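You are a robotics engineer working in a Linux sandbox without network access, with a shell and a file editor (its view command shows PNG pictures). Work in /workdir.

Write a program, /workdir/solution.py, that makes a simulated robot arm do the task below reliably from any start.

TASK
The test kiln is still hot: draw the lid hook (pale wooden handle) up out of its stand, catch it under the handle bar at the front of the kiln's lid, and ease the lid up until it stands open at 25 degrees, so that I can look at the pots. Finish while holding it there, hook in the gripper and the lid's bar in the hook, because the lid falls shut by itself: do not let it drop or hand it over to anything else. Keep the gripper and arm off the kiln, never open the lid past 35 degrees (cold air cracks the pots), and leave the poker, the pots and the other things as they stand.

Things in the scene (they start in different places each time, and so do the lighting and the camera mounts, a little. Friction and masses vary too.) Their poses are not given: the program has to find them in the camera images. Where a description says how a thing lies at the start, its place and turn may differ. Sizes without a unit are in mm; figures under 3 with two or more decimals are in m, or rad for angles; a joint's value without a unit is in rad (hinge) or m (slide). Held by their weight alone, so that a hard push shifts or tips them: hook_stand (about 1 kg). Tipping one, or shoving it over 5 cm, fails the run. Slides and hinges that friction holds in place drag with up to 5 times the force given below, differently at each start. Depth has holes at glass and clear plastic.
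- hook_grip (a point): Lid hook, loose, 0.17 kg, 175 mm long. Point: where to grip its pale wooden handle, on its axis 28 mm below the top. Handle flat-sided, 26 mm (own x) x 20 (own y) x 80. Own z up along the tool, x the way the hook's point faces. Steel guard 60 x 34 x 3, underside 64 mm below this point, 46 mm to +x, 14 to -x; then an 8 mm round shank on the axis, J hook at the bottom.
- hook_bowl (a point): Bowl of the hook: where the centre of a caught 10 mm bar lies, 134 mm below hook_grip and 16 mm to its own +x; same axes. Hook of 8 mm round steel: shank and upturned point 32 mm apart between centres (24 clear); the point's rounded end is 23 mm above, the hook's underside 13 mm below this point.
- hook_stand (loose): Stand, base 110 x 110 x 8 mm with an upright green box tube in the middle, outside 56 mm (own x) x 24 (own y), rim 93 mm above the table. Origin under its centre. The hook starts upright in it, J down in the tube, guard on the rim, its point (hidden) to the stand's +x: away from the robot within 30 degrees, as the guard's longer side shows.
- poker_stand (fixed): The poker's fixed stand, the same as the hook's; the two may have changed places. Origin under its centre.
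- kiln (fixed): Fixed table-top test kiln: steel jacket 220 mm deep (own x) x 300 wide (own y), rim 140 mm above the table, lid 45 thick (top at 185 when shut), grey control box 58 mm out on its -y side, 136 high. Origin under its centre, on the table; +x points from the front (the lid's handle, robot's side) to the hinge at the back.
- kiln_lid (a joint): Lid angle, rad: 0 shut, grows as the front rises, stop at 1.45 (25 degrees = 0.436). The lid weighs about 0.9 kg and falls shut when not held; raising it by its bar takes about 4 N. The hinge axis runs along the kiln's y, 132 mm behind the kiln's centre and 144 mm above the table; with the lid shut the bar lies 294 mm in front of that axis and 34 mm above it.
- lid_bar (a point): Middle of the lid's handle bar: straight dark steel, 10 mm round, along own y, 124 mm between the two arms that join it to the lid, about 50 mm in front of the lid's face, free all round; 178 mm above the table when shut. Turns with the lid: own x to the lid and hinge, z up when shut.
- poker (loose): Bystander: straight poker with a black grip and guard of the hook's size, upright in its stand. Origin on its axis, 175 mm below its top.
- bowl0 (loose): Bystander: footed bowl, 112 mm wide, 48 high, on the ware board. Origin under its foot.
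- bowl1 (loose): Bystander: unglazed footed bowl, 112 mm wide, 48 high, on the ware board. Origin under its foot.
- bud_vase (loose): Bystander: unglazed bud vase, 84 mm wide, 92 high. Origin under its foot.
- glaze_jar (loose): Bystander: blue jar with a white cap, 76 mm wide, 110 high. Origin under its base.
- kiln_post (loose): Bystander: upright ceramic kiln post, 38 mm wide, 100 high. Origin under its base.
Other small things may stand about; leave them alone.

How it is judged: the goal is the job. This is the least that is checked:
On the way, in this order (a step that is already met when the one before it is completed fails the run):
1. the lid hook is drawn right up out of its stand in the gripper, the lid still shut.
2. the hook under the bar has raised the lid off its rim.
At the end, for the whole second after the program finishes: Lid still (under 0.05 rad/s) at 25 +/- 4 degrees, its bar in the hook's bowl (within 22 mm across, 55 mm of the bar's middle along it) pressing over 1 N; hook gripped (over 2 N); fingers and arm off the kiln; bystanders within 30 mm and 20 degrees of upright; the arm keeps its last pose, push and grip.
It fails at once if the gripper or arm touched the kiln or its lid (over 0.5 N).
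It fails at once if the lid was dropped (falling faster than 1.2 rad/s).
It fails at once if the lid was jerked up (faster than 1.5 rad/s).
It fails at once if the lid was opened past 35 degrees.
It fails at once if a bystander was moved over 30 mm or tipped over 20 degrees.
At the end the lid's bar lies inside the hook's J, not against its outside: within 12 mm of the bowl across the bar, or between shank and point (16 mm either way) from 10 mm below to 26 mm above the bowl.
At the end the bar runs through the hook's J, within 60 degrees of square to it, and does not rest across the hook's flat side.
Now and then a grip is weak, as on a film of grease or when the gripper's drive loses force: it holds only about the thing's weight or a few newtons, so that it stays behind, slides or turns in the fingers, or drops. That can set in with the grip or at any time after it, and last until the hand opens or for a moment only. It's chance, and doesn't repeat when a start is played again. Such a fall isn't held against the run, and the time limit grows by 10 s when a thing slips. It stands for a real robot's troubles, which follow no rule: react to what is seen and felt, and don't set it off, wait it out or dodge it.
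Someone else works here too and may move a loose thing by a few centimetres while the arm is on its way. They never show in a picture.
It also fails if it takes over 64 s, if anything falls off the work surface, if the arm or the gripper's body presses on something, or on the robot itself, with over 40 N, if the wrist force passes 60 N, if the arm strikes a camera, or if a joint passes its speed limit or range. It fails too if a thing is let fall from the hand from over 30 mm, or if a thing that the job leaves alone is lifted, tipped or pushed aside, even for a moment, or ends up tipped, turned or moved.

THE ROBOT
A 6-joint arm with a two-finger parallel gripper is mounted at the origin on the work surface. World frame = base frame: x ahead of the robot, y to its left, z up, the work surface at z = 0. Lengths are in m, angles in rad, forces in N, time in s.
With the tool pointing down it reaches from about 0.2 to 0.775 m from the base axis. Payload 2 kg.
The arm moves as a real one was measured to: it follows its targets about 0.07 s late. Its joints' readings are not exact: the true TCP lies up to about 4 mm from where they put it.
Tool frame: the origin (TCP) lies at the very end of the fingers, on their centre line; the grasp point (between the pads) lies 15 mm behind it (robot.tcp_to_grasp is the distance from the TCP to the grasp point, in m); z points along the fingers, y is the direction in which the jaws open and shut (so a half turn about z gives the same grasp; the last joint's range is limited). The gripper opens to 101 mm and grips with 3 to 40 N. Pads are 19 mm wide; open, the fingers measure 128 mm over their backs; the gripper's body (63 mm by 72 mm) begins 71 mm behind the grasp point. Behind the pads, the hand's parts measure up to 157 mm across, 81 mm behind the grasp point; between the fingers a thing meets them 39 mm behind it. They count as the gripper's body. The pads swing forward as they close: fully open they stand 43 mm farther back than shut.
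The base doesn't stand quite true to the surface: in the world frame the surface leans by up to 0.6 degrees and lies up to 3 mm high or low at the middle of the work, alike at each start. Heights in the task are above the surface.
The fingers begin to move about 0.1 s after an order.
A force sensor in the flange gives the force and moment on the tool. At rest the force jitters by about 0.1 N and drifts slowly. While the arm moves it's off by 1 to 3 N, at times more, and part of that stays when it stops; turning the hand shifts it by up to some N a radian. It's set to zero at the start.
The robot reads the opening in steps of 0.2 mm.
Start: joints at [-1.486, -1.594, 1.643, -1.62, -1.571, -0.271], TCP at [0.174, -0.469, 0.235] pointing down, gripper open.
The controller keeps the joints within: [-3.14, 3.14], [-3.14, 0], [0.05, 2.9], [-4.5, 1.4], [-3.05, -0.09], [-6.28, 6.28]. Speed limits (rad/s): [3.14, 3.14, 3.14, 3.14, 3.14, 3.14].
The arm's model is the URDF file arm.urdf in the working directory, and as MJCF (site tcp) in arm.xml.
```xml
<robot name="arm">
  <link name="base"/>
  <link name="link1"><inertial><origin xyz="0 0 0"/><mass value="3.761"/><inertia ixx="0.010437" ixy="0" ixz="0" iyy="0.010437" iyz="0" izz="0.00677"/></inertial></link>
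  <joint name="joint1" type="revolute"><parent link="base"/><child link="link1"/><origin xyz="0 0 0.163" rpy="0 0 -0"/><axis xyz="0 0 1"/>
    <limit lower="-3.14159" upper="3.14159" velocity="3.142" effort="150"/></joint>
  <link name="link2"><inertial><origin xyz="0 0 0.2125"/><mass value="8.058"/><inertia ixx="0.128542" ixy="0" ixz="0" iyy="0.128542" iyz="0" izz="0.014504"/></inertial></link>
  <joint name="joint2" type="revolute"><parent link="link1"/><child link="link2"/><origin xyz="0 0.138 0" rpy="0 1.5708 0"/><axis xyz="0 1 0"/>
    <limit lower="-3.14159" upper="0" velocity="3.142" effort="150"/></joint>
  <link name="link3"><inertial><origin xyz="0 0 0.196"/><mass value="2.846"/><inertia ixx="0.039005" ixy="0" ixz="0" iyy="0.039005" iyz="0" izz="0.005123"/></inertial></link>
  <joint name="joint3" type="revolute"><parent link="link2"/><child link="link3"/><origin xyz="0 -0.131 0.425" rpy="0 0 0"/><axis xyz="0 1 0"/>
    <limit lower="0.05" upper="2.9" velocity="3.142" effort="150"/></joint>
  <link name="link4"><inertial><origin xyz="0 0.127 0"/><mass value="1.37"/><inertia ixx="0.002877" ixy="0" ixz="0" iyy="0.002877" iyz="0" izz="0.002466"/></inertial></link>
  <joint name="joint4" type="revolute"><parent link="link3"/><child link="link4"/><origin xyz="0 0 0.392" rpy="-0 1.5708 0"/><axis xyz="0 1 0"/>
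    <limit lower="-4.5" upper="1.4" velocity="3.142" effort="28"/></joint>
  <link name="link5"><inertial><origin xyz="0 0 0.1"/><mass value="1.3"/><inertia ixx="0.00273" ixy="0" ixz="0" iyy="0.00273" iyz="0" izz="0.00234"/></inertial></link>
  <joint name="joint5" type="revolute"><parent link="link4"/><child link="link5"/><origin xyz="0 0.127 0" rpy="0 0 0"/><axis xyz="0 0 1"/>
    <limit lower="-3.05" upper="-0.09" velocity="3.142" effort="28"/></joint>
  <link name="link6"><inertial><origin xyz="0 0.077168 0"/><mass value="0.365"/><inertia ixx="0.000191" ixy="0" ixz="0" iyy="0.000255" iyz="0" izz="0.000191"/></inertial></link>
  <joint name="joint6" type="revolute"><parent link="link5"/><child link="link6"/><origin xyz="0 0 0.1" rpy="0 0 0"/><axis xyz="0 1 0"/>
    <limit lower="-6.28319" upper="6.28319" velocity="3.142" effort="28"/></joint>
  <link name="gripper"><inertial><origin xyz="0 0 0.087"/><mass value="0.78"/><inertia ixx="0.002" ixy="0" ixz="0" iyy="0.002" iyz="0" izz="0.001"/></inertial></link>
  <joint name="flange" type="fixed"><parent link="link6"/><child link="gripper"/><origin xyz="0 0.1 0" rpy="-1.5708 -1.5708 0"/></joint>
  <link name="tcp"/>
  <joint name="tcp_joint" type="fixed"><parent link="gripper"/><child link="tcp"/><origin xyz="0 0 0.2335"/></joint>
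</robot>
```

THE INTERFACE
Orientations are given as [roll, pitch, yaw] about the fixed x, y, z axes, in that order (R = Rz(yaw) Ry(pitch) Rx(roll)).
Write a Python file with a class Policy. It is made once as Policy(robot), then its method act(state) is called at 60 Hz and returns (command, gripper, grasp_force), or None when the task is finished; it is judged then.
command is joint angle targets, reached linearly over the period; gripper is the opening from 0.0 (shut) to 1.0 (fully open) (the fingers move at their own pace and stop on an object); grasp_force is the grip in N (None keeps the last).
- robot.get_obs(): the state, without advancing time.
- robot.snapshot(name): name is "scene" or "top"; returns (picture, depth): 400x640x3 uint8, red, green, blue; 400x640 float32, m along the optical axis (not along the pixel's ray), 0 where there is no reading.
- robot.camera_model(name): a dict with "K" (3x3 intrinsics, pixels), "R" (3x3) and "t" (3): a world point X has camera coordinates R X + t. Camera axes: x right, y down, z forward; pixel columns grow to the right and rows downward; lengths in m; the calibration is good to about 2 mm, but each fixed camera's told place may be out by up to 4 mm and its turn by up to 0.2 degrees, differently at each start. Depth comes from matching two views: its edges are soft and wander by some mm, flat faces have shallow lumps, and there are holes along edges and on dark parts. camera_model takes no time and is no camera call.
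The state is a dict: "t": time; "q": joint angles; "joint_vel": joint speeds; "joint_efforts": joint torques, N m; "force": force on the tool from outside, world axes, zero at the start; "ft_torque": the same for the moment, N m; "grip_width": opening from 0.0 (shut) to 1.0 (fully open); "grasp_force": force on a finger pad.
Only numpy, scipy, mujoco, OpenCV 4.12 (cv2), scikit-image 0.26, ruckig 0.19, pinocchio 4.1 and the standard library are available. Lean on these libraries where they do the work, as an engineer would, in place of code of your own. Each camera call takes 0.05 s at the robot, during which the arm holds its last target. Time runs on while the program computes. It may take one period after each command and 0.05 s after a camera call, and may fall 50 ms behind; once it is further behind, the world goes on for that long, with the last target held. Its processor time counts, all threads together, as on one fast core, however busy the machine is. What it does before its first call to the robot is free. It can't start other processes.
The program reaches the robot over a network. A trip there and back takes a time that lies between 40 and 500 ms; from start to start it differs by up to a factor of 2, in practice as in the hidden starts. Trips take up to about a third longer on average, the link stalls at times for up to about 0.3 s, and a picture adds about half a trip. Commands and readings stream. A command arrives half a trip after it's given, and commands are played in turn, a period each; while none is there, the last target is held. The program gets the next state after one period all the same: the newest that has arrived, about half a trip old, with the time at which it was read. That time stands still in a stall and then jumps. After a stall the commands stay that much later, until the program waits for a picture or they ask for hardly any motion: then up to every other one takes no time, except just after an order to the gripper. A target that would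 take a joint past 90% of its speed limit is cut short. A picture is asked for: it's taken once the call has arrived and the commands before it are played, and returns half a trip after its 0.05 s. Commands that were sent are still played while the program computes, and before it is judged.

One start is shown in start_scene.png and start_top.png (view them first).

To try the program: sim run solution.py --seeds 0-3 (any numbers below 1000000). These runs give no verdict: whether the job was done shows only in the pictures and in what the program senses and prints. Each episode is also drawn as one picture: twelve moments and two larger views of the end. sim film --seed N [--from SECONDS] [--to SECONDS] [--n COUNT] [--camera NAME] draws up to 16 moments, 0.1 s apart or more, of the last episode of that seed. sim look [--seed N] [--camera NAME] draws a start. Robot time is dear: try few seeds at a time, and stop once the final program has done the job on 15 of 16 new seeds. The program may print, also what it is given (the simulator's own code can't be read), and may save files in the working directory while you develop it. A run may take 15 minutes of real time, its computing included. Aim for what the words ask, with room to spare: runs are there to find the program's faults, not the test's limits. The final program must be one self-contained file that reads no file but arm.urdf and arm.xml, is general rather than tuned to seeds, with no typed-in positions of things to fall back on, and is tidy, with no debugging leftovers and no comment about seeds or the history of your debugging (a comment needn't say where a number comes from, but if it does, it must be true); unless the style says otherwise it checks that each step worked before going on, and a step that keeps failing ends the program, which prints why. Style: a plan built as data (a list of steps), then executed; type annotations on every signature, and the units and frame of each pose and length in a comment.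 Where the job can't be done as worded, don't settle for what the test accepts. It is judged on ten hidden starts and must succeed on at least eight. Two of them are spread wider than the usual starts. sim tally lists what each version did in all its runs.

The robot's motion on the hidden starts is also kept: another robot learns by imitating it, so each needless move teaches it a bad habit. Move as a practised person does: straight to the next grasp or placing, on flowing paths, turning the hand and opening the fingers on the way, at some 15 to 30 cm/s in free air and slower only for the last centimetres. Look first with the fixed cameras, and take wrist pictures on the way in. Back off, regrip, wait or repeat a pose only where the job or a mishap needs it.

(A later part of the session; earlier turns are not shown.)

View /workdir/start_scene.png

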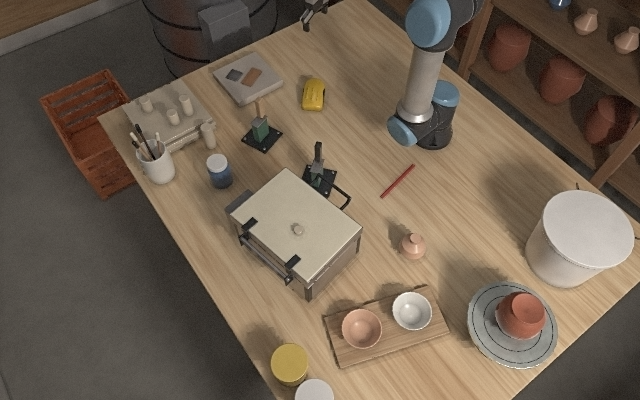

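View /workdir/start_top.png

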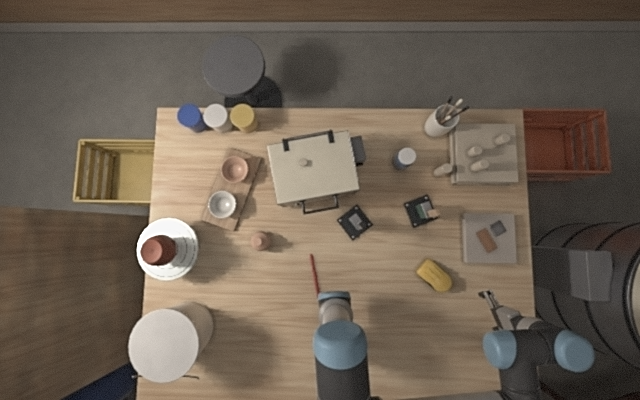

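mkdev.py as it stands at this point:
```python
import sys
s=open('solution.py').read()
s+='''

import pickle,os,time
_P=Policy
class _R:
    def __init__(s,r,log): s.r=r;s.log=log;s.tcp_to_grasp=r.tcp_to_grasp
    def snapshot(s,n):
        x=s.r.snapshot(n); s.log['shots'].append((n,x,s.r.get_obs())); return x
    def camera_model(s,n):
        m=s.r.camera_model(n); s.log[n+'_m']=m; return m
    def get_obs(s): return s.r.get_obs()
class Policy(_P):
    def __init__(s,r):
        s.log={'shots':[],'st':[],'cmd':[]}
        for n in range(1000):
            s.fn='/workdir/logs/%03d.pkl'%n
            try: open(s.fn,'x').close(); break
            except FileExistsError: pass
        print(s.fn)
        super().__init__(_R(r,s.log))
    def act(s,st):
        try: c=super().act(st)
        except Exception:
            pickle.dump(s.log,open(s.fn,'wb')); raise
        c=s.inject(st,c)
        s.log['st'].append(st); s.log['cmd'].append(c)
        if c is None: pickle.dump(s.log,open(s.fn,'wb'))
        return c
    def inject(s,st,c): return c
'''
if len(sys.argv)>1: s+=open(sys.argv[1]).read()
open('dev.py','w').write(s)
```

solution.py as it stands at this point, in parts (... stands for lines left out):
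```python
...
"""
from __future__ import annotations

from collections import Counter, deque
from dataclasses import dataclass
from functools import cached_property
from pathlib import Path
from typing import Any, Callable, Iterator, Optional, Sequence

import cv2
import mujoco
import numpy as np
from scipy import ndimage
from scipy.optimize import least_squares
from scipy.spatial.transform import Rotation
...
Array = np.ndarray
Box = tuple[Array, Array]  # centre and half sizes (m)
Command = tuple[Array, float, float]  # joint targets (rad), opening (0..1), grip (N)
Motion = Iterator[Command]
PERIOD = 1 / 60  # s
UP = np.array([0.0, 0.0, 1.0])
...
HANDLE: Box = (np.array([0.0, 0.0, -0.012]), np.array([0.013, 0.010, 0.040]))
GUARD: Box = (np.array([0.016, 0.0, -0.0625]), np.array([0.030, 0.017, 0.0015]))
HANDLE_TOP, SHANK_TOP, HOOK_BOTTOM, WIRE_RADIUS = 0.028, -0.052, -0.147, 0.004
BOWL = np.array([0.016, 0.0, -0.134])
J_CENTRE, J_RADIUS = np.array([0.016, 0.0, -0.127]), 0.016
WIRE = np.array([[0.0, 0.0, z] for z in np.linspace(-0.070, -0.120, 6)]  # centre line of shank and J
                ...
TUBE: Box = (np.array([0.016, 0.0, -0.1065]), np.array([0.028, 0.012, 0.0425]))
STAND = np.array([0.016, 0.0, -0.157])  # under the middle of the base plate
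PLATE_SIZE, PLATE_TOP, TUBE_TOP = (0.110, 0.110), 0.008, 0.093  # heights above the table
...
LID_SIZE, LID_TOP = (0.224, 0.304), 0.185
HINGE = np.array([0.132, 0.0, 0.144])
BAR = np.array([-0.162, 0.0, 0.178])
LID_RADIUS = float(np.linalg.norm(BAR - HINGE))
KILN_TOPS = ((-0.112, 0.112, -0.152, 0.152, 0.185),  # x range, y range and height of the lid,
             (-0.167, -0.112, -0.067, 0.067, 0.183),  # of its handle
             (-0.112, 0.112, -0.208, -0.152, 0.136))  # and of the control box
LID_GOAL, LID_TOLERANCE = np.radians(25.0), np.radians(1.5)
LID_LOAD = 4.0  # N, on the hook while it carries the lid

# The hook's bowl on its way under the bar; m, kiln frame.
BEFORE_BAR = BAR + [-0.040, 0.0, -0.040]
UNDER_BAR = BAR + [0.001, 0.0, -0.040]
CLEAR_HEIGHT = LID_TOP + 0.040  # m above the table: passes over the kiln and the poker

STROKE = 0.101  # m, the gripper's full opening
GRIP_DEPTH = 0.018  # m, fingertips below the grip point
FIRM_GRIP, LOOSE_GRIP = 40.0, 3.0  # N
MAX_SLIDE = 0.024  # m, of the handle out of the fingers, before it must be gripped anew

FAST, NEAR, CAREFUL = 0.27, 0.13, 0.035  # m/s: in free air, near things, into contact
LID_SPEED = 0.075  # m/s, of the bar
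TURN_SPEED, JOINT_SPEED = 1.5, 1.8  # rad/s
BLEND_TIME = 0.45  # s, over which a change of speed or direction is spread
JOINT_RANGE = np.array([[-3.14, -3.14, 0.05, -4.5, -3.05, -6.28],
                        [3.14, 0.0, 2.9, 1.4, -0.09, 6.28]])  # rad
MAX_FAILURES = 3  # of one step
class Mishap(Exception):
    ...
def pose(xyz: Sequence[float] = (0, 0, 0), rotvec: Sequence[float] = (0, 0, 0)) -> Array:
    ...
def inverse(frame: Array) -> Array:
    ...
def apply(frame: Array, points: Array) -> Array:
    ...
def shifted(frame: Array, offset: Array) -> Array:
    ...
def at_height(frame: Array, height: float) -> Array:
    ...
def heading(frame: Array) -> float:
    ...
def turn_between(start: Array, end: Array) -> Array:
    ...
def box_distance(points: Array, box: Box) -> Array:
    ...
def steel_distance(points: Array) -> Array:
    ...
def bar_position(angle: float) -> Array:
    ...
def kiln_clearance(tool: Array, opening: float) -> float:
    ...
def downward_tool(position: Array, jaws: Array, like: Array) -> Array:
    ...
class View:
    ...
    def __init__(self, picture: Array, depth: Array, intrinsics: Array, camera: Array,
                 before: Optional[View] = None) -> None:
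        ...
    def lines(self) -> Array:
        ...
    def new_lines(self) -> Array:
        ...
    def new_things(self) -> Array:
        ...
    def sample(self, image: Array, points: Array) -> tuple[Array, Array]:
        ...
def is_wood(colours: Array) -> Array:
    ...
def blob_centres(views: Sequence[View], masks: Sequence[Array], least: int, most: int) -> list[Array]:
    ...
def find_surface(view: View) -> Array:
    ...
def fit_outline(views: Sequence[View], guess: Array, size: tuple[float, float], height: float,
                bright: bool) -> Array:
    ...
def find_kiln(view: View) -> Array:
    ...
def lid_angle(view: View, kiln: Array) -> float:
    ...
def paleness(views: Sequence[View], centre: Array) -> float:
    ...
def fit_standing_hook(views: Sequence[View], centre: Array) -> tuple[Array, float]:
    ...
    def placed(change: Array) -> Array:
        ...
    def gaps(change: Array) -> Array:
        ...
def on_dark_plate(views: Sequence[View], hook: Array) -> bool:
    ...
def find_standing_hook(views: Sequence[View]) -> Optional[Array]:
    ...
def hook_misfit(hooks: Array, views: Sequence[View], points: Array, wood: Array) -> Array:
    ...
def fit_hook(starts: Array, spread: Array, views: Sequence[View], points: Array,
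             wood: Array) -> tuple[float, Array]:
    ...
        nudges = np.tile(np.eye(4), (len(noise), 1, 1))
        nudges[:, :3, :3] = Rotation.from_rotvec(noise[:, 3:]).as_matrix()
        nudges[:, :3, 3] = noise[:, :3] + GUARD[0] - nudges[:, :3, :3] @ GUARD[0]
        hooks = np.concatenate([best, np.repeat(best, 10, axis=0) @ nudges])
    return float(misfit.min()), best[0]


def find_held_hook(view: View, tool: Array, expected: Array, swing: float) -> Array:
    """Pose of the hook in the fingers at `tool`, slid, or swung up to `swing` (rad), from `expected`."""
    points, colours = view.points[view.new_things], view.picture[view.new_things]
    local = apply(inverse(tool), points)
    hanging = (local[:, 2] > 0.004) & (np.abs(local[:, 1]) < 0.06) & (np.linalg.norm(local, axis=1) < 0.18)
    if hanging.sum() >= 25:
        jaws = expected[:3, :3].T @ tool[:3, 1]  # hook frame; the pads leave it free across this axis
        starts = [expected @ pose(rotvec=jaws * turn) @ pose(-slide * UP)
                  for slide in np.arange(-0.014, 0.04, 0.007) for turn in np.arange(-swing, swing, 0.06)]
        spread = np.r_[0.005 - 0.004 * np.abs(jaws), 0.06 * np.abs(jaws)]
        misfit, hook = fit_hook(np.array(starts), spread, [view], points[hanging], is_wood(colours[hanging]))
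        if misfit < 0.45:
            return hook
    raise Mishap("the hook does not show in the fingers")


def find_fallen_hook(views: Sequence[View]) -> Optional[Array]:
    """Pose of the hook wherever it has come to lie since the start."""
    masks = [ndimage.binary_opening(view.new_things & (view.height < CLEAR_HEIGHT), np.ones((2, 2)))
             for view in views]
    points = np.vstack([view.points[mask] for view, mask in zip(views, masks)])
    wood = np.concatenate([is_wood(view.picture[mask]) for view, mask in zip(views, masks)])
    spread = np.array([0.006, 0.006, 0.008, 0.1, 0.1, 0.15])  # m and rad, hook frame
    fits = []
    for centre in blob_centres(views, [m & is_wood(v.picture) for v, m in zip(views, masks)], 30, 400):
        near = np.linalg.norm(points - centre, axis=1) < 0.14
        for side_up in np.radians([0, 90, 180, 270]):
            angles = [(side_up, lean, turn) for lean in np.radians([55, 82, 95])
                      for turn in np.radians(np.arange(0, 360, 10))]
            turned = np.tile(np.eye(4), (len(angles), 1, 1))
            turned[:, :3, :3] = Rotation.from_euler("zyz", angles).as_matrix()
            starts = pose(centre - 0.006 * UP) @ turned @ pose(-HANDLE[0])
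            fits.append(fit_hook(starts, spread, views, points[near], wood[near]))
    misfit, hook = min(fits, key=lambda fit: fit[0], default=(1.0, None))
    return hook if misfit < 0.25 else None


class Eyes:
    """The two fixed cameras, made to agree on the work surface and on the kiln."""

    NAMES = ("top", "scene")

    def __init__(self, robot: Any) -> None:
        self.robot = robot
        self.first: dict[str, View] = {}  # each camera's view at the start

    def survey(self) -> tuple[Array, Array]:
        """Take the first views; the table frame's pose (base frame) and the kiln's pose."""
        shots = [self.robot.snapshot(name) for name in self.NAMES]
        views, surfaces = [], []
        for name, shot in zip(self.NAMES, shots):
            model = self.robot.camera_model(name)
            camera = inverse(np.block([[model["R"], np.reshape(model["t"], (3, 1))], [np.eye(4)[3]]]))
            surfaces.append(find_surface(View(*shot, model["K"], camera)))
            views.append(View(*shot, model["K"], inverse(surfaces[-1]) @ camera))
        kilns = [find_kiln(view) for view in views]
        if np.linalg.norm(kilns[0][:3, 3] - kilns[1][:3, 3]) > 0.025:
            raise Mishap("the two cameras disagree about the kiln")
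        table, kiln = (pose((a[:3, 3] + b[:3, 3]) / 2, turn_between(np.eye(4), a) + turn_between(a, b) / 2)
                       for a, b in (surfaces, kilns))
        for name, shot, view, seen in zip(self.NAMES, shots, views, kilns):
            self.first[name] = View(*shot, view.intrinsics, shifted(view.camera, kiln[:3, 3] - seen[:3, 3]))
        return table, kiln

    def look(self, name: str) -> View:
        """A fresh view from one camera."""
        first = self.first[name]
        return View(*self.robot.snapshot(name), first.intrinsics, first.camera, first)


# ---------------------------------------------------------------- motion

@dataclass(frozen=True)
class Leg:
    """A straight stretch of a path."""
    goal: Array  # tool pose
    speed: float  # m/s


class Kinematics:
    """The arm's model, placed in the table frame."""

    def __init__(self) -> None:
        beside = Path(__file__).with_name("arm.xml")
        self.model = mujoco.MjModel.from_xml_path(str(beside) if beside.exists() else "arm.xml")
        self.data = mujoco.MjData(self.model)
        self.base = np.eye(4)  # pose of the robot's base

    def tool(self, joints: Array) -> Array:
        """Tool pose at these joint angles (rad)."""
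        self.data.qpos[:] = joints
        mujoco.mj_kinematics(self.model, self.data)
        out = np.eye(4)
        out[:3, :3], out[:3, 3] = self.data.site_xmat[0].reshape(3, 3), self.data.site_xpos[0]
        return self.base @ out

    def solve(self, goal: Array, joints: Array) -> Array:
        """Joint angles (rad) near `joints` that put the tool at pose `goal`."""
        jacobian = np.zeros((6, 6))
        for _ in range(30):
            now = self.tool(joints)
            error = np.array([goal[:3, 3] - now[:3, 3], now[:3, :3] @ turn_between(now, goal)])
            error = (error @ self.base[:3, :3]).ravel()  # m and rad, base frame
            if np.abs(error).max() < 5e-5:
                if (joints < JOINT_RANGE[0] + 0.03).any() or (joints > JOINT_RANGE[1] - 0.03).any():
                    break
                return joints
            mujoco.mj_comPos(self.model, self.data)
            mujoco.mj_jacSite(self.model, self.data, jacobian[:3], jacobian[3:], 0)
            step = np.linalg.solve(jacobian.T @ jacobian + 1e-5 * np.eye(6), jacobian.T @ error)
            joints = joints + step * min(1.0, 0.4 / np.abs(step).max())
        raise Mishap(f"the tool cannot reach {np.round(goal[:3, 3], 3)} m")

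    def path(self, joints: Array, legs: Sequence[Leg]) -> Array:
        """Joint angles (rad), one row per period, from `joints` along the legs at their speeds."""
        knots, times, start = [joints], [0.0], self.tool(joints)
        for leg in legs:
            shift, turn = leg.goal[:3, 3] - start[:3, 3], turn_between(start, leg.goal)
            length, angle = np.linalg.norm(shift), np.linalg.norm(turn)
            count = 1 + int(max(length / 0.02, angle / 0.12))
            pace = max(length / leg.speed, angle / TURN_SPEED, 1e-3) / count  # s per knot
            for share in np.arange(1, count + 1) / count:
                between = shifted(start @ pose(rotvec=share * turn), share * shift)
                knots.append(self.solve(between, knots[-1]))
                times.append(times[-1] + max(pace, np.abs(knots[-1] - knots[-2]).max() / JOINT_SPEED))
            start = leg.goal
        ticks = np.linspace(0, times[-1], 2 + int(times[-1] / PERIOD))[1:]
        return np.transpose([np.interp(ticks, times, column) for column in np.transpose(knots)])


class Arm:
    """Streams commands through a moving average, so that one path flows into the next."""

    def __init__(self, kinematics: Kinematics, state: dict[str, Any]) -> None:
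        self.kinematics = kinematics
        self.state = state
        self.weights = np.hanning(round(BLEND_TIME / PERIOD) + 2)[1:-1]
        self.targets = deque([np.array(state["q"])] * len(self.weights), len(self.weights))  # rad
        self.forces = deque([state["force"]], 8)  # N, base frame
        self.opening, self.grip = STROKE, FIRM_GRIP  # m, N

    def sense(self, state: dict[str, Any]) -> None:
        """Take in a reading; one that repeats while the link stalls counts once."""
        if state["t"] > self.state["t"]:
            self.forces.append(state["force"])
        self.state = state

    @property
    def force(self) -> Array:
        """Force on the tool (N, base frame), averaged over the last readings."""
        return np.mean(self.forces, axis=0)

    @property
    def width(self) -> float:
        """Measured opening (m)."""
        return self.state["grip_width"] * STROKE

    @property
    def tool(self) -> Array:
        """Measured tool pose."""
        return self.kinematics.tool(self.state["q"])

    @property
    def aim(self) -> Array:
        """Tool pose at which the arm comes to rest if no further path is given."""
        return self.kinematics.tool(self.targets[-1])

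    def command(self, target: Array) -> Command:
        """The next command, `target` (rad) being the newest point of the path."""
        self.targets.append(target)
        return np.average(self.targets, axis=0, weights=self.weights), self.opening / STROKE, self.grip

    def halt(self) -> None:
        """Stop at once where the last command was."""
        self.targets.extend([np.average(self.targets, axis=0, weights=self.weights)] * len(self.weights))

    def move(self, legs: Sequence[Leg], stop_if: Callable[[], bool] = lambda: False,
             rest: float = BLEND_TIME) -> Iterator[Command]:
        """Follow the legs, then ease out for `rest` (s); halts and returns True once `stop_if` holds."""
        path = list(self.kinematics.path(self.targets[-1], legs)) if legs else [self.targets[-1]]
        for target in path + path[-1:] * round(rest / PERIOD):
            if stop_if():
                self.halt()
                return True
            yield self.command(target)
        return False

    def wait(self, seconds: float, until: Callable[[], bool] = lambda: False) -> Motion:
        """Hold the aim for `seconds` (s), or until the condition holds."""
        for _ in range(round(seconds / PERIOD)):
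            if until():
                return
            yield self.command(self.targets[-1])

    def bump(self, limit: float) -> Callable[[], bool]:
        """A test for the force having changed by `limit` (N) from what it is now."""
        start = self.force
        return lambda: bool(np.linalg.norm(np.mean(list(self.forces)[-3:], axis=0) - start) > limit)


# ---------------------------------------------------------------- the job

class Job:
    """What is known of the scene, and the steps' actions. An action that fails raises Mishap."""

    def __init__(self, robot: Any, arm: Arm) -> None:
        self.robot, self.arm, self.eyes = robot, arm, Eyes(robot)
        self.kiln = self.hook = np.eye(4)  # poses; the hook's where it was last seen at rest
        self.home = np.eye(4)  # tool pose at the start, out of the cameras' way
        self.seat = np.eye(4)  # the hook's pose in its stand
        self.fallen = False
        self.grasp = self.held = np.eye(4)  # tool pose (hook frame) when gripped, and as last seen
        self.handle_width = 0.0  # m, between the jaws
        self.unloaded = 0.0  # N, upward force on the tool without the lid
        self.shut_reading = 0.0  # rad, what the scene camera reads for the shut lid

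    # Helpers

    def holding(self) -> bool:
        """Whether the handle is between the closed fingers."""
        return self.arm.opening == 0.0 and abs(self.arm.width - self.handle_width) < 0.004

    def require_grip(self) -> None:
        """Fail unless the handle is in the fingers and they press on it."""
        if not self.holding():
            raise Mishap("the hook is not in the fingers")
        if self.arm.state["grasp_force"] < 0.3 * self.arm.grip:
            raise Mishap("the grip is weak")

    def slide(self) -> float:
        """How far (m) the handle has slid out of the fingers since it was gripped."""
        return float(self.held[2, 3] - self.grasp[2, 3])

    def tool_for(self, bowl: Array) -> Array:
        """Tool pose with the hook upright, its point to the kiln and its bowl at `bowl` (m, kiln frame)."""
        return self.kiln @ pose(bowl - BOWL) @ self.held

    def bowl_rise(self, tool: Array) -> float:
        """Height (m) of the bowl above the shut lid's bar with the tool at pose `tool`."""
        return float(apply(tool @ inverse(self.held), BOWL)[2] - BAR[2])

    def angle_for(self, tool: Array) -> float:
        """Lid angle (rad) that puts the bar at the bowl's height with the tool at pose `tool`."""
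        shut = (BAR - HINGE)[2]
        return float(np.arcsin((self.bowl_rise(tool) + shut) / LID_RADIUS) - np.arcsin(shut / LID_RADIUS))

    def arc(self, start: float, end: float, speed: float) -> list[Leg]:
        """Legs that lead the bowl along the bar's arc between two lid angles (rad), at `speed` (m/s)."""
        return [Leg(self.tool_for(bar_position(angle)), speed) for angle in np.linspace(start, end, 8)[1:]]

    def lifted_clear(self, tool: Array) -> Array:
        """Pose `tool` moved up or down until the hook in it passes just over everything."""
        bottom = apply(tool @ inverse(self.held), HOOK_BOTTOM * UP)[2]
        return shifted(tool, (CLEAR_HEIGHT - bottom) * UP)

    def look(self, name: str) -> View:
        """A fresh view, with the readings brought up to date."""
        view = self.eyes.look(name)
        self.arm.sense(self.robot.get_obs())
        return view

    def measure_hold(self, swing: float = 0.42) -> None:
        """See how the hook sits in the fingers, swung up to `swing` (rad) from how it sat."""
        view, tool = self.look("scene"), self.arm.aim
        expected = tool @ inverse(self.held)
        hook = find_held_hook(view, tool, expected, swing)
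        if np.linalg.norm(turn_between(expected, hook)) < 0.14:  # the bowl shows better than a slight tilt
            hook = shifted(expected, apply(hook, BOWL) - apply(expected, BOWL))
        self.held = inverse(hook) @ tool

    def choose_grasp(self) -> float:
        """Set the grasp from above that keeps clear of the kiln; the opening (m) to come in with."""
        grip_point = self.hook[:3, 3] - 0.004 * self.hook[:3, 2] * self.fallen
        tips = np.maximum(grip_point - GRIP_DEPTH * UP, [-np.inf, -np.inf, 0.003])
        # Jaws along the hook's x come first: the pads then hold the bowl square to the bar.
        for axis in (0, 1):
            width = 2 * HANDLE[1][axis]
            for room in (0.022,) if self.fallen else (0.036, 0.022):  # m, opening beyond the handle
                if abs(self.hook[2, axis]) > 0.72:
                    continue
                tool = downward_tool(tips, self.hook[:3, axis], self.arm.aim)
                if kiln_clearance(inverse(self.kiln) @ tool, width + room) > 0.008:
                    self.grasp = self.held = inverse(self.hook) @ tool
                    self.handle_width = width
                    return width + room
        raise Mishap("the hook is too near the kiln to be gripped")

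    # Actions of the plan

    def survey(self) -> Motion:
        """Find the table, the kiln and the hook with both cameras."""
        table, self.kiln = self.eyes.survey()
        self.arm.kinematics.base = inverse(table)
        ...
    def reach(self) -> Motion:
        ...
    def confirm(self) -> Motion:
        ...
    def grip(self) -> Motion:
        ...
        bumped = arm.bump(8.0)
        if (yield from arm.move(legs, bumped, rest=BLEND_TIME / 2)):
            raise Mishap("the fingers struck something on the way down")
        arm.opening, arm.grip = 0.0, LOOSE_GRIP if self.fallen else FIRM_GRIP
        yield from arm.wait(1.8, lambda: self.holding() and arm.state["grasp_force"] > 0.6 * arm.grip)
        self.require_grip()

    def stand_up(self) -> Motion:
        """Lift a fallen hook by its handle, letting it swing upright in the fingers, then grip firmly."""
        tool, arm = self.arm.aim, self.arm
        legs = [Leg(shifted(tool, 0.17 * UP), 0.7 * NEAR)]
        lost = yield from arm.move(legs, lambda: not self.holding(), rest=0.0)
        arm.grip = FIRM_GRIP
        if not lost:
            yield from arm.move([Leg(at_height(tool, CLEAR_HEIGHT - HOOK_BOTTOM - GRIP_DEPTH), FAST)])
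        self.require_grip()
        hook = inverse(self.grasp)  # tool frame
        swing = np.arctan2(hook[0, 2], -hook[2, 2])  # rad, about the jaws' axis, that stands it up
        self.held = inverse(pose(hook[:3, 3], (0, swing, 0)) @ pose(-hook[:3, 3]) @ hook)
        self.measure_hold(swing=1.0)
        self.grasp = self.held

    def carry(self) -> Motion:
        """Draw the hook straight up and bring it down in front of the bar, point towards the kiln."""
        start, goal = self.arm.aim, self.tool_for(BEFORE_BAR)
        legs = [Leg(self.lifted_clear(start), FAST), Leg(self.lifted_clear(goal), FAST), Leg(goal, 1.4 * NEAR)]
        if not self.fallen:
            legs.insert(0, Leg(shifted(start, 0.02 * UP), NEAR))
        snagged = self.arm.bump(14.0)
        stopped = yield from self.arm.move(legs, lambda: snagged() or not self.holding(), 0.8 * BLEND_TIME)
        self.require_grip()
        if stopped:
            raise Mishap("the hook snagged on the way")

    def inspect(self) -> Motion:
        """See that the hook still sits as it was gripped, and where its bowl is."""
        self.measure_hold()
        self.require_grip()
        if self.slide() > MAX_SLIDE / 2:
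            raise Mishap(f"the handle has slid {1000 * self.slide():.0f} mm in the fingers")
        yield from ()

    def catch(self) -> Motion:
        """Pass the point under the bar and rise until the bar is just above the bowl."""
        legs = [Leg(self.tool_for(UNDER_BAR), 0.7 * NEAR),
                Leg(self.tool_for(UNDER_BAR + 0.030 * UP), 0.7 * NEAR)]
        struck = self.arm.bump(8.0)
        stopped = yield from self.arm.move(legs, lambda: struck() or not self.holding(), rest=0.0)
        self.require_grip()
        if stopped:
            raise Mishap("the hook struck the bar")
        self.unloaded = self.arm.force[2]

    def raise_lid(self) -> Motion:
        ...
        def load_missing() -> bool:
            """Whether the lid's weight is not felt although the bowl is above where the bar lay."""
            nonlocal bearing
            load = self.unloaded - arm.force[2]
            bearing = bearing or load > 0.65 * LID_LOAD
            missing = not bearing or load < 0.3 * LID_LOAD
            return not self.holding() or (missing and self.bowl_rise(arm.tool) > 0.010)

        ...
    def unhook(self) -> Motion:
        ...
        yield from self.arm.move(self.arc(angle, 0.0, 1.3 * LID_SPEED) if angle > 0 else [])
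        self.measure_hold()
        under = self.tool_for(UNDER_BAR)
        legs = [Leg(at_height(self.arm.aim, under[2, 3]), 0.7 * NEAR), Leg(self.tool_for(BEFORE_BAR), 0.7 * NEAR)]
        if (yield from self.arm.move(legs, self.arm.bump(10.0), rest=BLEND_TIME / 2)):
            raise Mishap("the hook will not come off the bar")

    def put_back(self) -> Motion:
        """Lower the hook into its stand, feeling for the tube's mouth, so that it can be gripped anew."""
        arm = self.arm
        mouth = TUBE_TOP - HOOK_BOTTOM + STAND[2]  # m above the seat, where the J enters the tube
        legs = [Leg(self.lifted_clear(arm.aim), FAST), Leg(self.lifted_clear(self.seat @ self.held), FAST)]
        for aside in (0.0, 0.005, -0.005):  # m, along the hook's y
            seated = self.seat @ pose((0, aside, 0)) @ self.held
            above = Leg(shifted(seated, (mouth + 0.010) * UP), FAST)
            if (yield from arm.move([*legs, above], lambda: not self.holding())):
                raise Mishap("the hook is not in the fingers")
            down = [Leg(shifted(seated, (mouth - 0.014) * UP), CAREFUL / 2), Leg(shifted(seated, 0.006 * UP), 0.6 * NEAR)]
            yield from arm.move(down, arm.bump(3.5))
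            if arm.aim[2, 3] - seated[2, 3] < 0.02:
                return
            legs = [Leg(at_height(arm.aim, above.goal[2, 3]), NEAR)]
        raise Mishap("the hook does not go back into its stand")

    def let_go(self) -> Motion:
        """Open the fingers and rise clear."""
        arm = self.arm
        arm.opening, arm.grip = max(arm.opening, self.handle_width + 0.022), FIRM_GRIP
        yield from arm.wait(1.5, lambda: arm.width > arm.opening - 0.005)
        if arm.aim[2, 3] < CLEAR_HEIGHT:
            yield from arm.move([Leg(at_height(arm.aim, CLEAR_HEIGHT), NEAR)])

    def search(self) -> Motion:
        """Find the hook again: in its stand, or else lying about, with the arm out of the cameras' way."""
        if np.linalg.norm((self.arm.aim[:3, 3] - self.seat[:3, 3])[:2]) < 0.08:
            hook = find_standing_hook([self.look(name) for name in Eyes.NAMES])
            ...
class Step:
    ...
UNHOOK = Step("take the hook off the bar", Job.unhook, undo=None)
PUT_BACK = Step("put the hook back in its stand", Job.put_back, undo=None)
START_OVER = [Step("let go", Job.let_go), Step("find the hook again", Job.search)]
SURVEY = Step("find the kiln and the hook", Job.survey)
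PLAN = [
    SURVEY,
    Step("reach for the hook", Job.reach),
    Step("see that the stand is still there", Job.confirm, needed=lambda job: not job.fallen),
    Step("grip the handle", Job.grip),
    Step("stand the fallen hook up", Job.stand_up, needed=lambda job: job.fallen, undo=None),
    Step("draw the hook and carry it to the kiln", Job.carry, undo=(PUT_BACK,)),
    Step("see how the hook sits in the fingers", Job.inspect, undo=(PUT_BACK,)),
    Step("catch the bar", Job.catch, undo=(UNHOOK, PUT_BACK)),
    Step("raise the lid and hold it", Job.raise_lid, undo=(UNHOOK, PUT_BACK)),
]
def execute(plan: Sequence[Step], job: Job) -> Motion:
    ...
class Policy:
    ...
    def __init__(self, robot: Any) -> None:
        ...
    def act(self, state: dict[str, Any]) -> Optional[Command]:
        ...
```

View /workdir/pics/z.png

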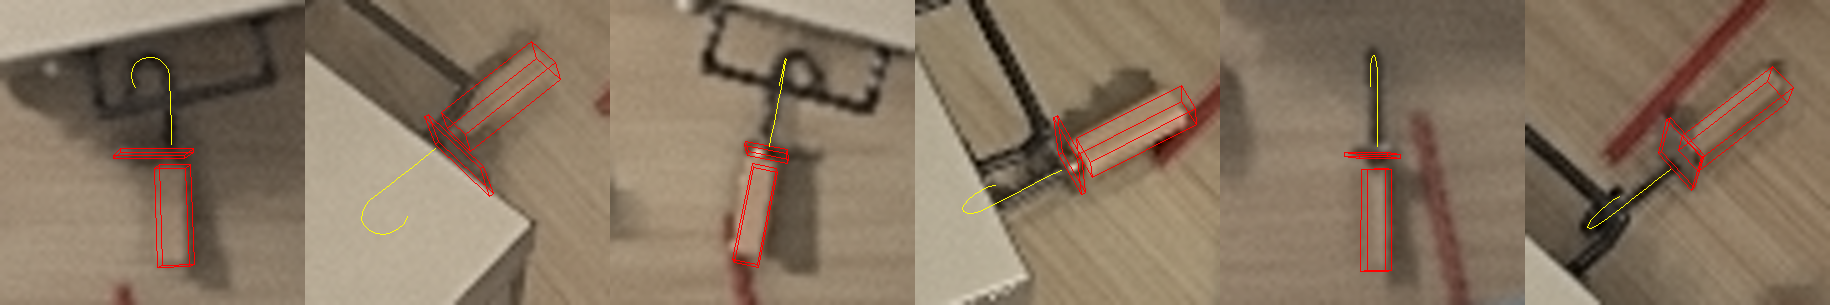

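```bash
cd /workdir; python3 - <<'E'
s=open('solution.py').read()
def rep(a,b):
    global s
    assert s.count(a)==1,a
    s=s.replace(a,b)
def between(a,b,new):
    global s
    i=s.index(a);j=s.index(b,i);s=s[:i]+new+s[j:]
rep('Callable, Iterator','Callable, Generator, Iterator')
rep('rest: float = BLEND_TIME) -> Iterator[Command]:','rest: float = BLEND_TIME) -> Generator[Command, None, bool]:')
between('def find_held_hook','def find_fallen_hook','''def find_held_hook(view: View, tool: Array, guesses: Sequence[Array], swing: float) -> Array:
    """Pose of the hook in the fingers at `tool`: one of the guesses, slid or swung up to `swing` (rad)."""
    points, colours = view.points[view.new_things], view.picture[view.new_things]
    local = apply(inverse(tool), points)
    hanging = (local[:, 2] > 0.004) & (np.abs(local[:, 1]) < 0.06) & (np.linalg.norm(local, axis=1) < 0.18)
    fits = []
    for guess in guesses if hanging.sum() >= 25 else []:
        jaws = guess[:3, :3].T @ tool[:3, 1]  # hook frame; the pads leave the hook free across this axis
        starts = [guess @ pose(rotvec=jaws * turn) @ pose(-slide * UP)
                  for slide in np.arange(-0.014, 0.04, 0.007) for turn in np.arange(-swing, swing, 0.06)]
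        spread = np.r_[0.005 - 0.004 * np.abs(jaws), 0.06 * np.abs(jaws)]
        fits.append(fit_hook(np.array(starts), spread, [view], points[hanging], is_wood(colours[hanging])))
    misfit, hook = min(fits, key=lambda fit: fit[0], default=(1.0, None))
    if misfit > 0.45:
        raise Mishap("the hook does not show in the fingers")
    return hook


''')
rep('''        self.handle_width = 0.0  # m, between the jaws
''','')
between('    def holding','    def slide','''    def holding(self) -> bool:
        """Whether the closed fingers have something of the handle's thickness between them."""
        return self.arm.opening == 0.0 and 2 * HANDLE[1][1] - 0.004 < self.arm.width < 2 * HANDLE[1][0] + 0.002

    def require_grip(self) -> None:
        """Fail unless the handle is in the fingers and they press on it."""
        if not self.holding():
            raise Mishap("the hook is not in the fingers")
        if self.arm.state["grasp_force"] < 0.3 * self.arm.grip:
            raise Mishap("the grip is weak")

    def watch(self, limit: float) -> Callable[[], bool]:
        """A test for a change in force of `limit` (N) that also fails as soon as the grip does."""
        bumped = self.arm.bump(limit)

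        def test() -> bool:
            self.require_grip()
            return bumped()
        return test

''')
between('    def measure_hold','    # Actions of the plan','''    def measure_hold(self) -> None:
        """See how the hook now sits in the fingers."""
        tool = self.arm.aim
        expected = tool @ inverse(self.held)
        hook = find_held_hook(self.look("scene"), tool, [expected], swing=0.42)
        if np.linalg.norm(turn_between(expected, hook)) < 0.14:  # the bowl shows better than a slight tilt
            hook = shifted(expected, apply(hook, BOWL) - apply(expected, BOWL))
        self.held = inverse(hook) @ tool

    def choose_grasp(self) -> float:
        """Set the grasp from above that keeps clear of the kiln; the opening (m) to come in with."""
        tips = self.hook[:3, 3] - GRIP_DEPTH * UP
        if self.fallen:
            tips = np.maximum(tips - 0.004 * self.hook[:3, 2], [-np.inf, -np.inf, 0.003])
            options = [(np.cross(UP, self.hook[:3, 2]), NARROW)]
        else:  # jaws along the hook's x come first: the pads then fix the bowl's place across the bar
            options = [(self.hook[:3, axis], opening) for axis in (0, 1) for opening in (WIDE, NARROW)]
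        for jaws, opening in options:
            tool = downward_tool(tips, jaws, self.arm.aim)
            if kiln_clearance(inverse(self.kiln) @ tool, opening) > 0.008:
                self.grasp = self.held = inverse(self.hook) @ tool
                return opening
        raise Mishap("the hook is too near the kiln to be gripped")

''')
rep('''GRIP_DEPTH =''','''WIDE, NARROW = 0.062, 0.048  # m, openings for coming down around the handle
GRIP_DEPTH =''')
between('    def stand_up','    def inspect','''    def stand_up(self) -> Motion:
        """Lift a fallen hook by its handle, letting it swing upright in the fingers, then grip firmly."""
        start, arm = self.arm.aim, self.arm
        yield from arm.move([Leg(shifted(start, 0.17 * UP), 0.7 * NEAR)], lambda: not self.holding(), rest=0.0)
        arm.grip = FIRM_GRIP
        yield from arm.move([Leg(at_height(start, CLEAR_HEIGHT - HOOK_BOTTOM), FAST)], lambda: not self.holding())
        self.require_grip()
        # The opening tells which faces the pads are on, the picture which way the point faces.
        across_x = arm.width > HANDLE[1][0] + HANDLE[1][1]
        tool = arm.aim
        yaw = heading(tool) + (np.pi / 2 if across_x else 0.0)
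        guesses = [pose(tool[:3, 3] + 0.014 * UP, (0, 0, yaw + flip)) for flip in (0.0, np.pi)]
        self.grasp = self.held = inverse(find_held_hook(self.look("scene"), tool, guesses, swing=1.0)) @ tool

    def carry(self) -> Motion:
        """Draw the hook straight up and bring it down in front of the bar, point towards the kiln."""
        start, goal = self.arm.aim, self.tool_for(BEFORE_BAR)
        legs = [] if self.fallen else [Leg(shifted(start, 0.02 * UP), NEAR), Leg(self.lifted_clear(start), FAST)]
        legs += [Leg(self.lifted_clear(goal), FAST), Leg(goal, 1.4 * NEAR)]
        if (yield from self.arm.move(legs, self.watch(14.0), rest=0.8 * BLEND_TIME)):
            raise Mishap("the hook snagged on the way")

''')
between('        struck = self.arm.bump','        self.unloaded = self.arm.force[2]','''        if (yield from self.arm.move(legs, self.watch(8.0), rest=0.0)):
            raise Mishap("the hook struck the bar")
''')
rep('''            nonlocal bearing
''','''            nonlocal bearing
            self.require_grip()
''')
rep('return not self.holding() or (missing and self.bowl_rise(arm.tool) > 0.010)','return missing and self.bowl_rise(arm.tool) > 0.010')
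between('    def put_back','    def let_go','''    def put_back(self) -> Motion:
        """Lower the hook into its stand, feeling for the tube's mouth, so that it can be gripped anew."""
        arm = self.arm
        held = shifted(self.grasp, self.slide() * UP)
        if np.linalg.norm(apply(self.held @ inverse(held), BOWL) - BOWL) > 0.008:  # it has swung as well
            held = self.held
        mouth = TUBE_TOP - HOOK_BOTTOM + STAND[2]  # m above the seat, where the J enters the tube
        over_seat = np.linalg.norm((arm.aim - self.seat @ held)[:2, 3]) < 0.01
        legs = [] if over_seat else [Leg(self.lifted_clear(at), FAST) for at in (arm.aim, self.seat @ held)]
        for aside in (0.0, 0.005, -0.005):  # m, along the hook's y
            seated = self.seat @ pose((0, aside, 0)) @ held
            above = shifted(seated, (mouth + 0.010) * UP)
            down = [Leg(shifted(seated, 0.006 * UP), 0.6 * NEAR)]
            if legs or arm.aim[2, 3] > seated[2, 3] + mouth - 0.014:
                if (yield from arm.move([*legs, Leg(above, FAST)], lambda: not self.holding())):
                    raise Mishap("the hook is not in the fingers")
                down.insert(0, Leg(shifted(seated, (mouth - 0.014) * UP), CAREFUL / 2))
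            yield from arm.move(down, arm.bump(3.5))
            if arm.aim[2, 3] - seated[2, 3] < 0.03:
                return
            legs = [Leg(at_height(arm.aim, above[2, 3]), NEAR)]
        raise Mishap("the hook does not go back into its stand")

''')
rep('max(arm.opening, self.handle_width + 0.022)','max(arm.opening, NARROW)')
open('solution.py','w').write(s)
E
cat > inj2.py <<'E'

class Policy(Policy):
    hit=False; done=False; n=0; mode=None
    def inject(s,st,c):
        if c is None: print('end t',round(st['t'],1),'slide',round(s.job.slide()*1e3,1)); return c
        if s.mode is None: s.mode=MODES[int(s.fn[-7:-4])%len(MODES)]; print('mode',s.mode)
        j=s.job; p=apply(inverse(j.kiln),s.arm.kinematics.tool(c[0])[:3,3]); held=st['grip_width']<.27 and c[1]==0
        at=abs(p[1])<.01 and p[0]>-.185
        when,what=s.mode
        trig={'never':False,'grip':held,'draw':held and p[2]>.19,'carry':held and p[2]>.34 and p[1]>-.17,'late':held and p[2]>.33 and abs(p[1])<.02,
              'front':held and abs(p[1])<.01 and p[2]<.28,'start':held and at and p[2]>.305,'mid':held and at and p[2]>.36,'end':held and at and p[2]>.41}[when]
        if trig: s.hit=True
        if s.hit and not s.done:
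            s.n+=1
            if what=='drop':
                s.done=s.n>25; return (c[0],.28,c[2])
            if what=='weak':
                s.done=c[1]>0; return (c[0],c[1],3.0)
            if isinstance(what,int):
                s.done=s.n>=what; return (c[0],.262,3.0)
        return c
E
cp inj2.py i.py; echo "MODES=[('start','drop'),('mid','drop'),('never',0),('late','drop'),('draw','drop'),('carry','weak')]" >> i.py; python3 mkdev.py i.py; sim run dev.py --seeds 13-18 | grep -v -e drawn
```

```text
seed 13: ran (30.87 s, 0.46 s of it while the program computed)
  peaks (forces smoothed over 0.04 s; joint_speed as a share of its limit): {'wrist_N': 6.55, 'joint_speed': 0.49}
  printed:
    /workdir/logs/018.pkl
    mode ('start', 'drop')
    9.2 s, raise the lid and hold it: the grip is weak
    10.3 s, take the hook off the bar: the hook does not show in the fingers
    the lid stands open at 24.6 degrees
    end t 29.2 slide -5.0
seed 14: ran (30.66 s, 0.75 s of it while the program computed)
  peaks (forces smoothed over 0.04 s; joint_speed as a share of its limit): {'wrist_N': 6.02, 'joint_speed': 0.38}
  printed:
    /workdir/logs/019.pkl
    mode ('mid', 'drop')
    10.0 s, raise the lid and hold it: the grip is weak
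    11.8 s, take the hook off the bar: the hook does not show in the fingers
    the lid stands open at 24.7 degrees
    end t 29.1 slide -4.0
seed 15: ran (12.8 s, 0.12 s of it while the program computed)
  peaks (forces smoothed over 0.04 s; joint_speed as a share of its limit): {'wrist_N': 6.89, 'joint_speed': 0.32}
  printed:
    /workdir/logs/020.pkl
    mode ('never', 0)
    the lid stands open at 24.1 degrees
    end t 10.9 slide 1.3
seed 16: ran (24.47 s, 0.17 s of it while the program computed)
  peaks (forces smoothed over 0.04 s; joint_speed as a share of its limit): {'wrist_N': 8.23, 'joint_speed': 0.29}
  printed:
    /workdir/logs/017.pkl
    mode ('carry', 'weak')
    6.5 s, draw the hook and carry it to the kiln: the grip is weak
    the lid stands open at 24.7 degrees
    end t 22.9 slide -1.3
seed 17: stopped at 15.24 s: the force at the wrist passed 60 N (15.24 s, 0.47 s of it while the program computed)
  peaks (forces smoothed over 0.04 s; joint_speed as a share of its limit): {'wrist_N': 62.21, 'joint_speed': 0.34}
  printed:
    /workdir/logs/021.pkl
    mode ('late', 'drop')
    6.6 s, draw the hook and carry it to the kiln: the grip is weak
    6.6 s, put the hook back in its stand: the hook is not in the fingers
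seed 18: ran (16.57 s, 0.22 s of it while the program computed)
  peaks (forces smoothed over 0.04 s; joint_speed as a share of its limit): {'wrist_N': 6.63, 'joint_speed': 0.27}
  printed:
    /workdir/logs/022.pkl
    mode ('draw', 'drop')
    4.7 s, draw the hook and carry it to the kiln: the grip is weak
    4.7 s, put the hook back in its stand: the hook is not in the fingers
    the lid stands open at 24.4 degrees
    end t 15.0 slide -1.1
6 run
```

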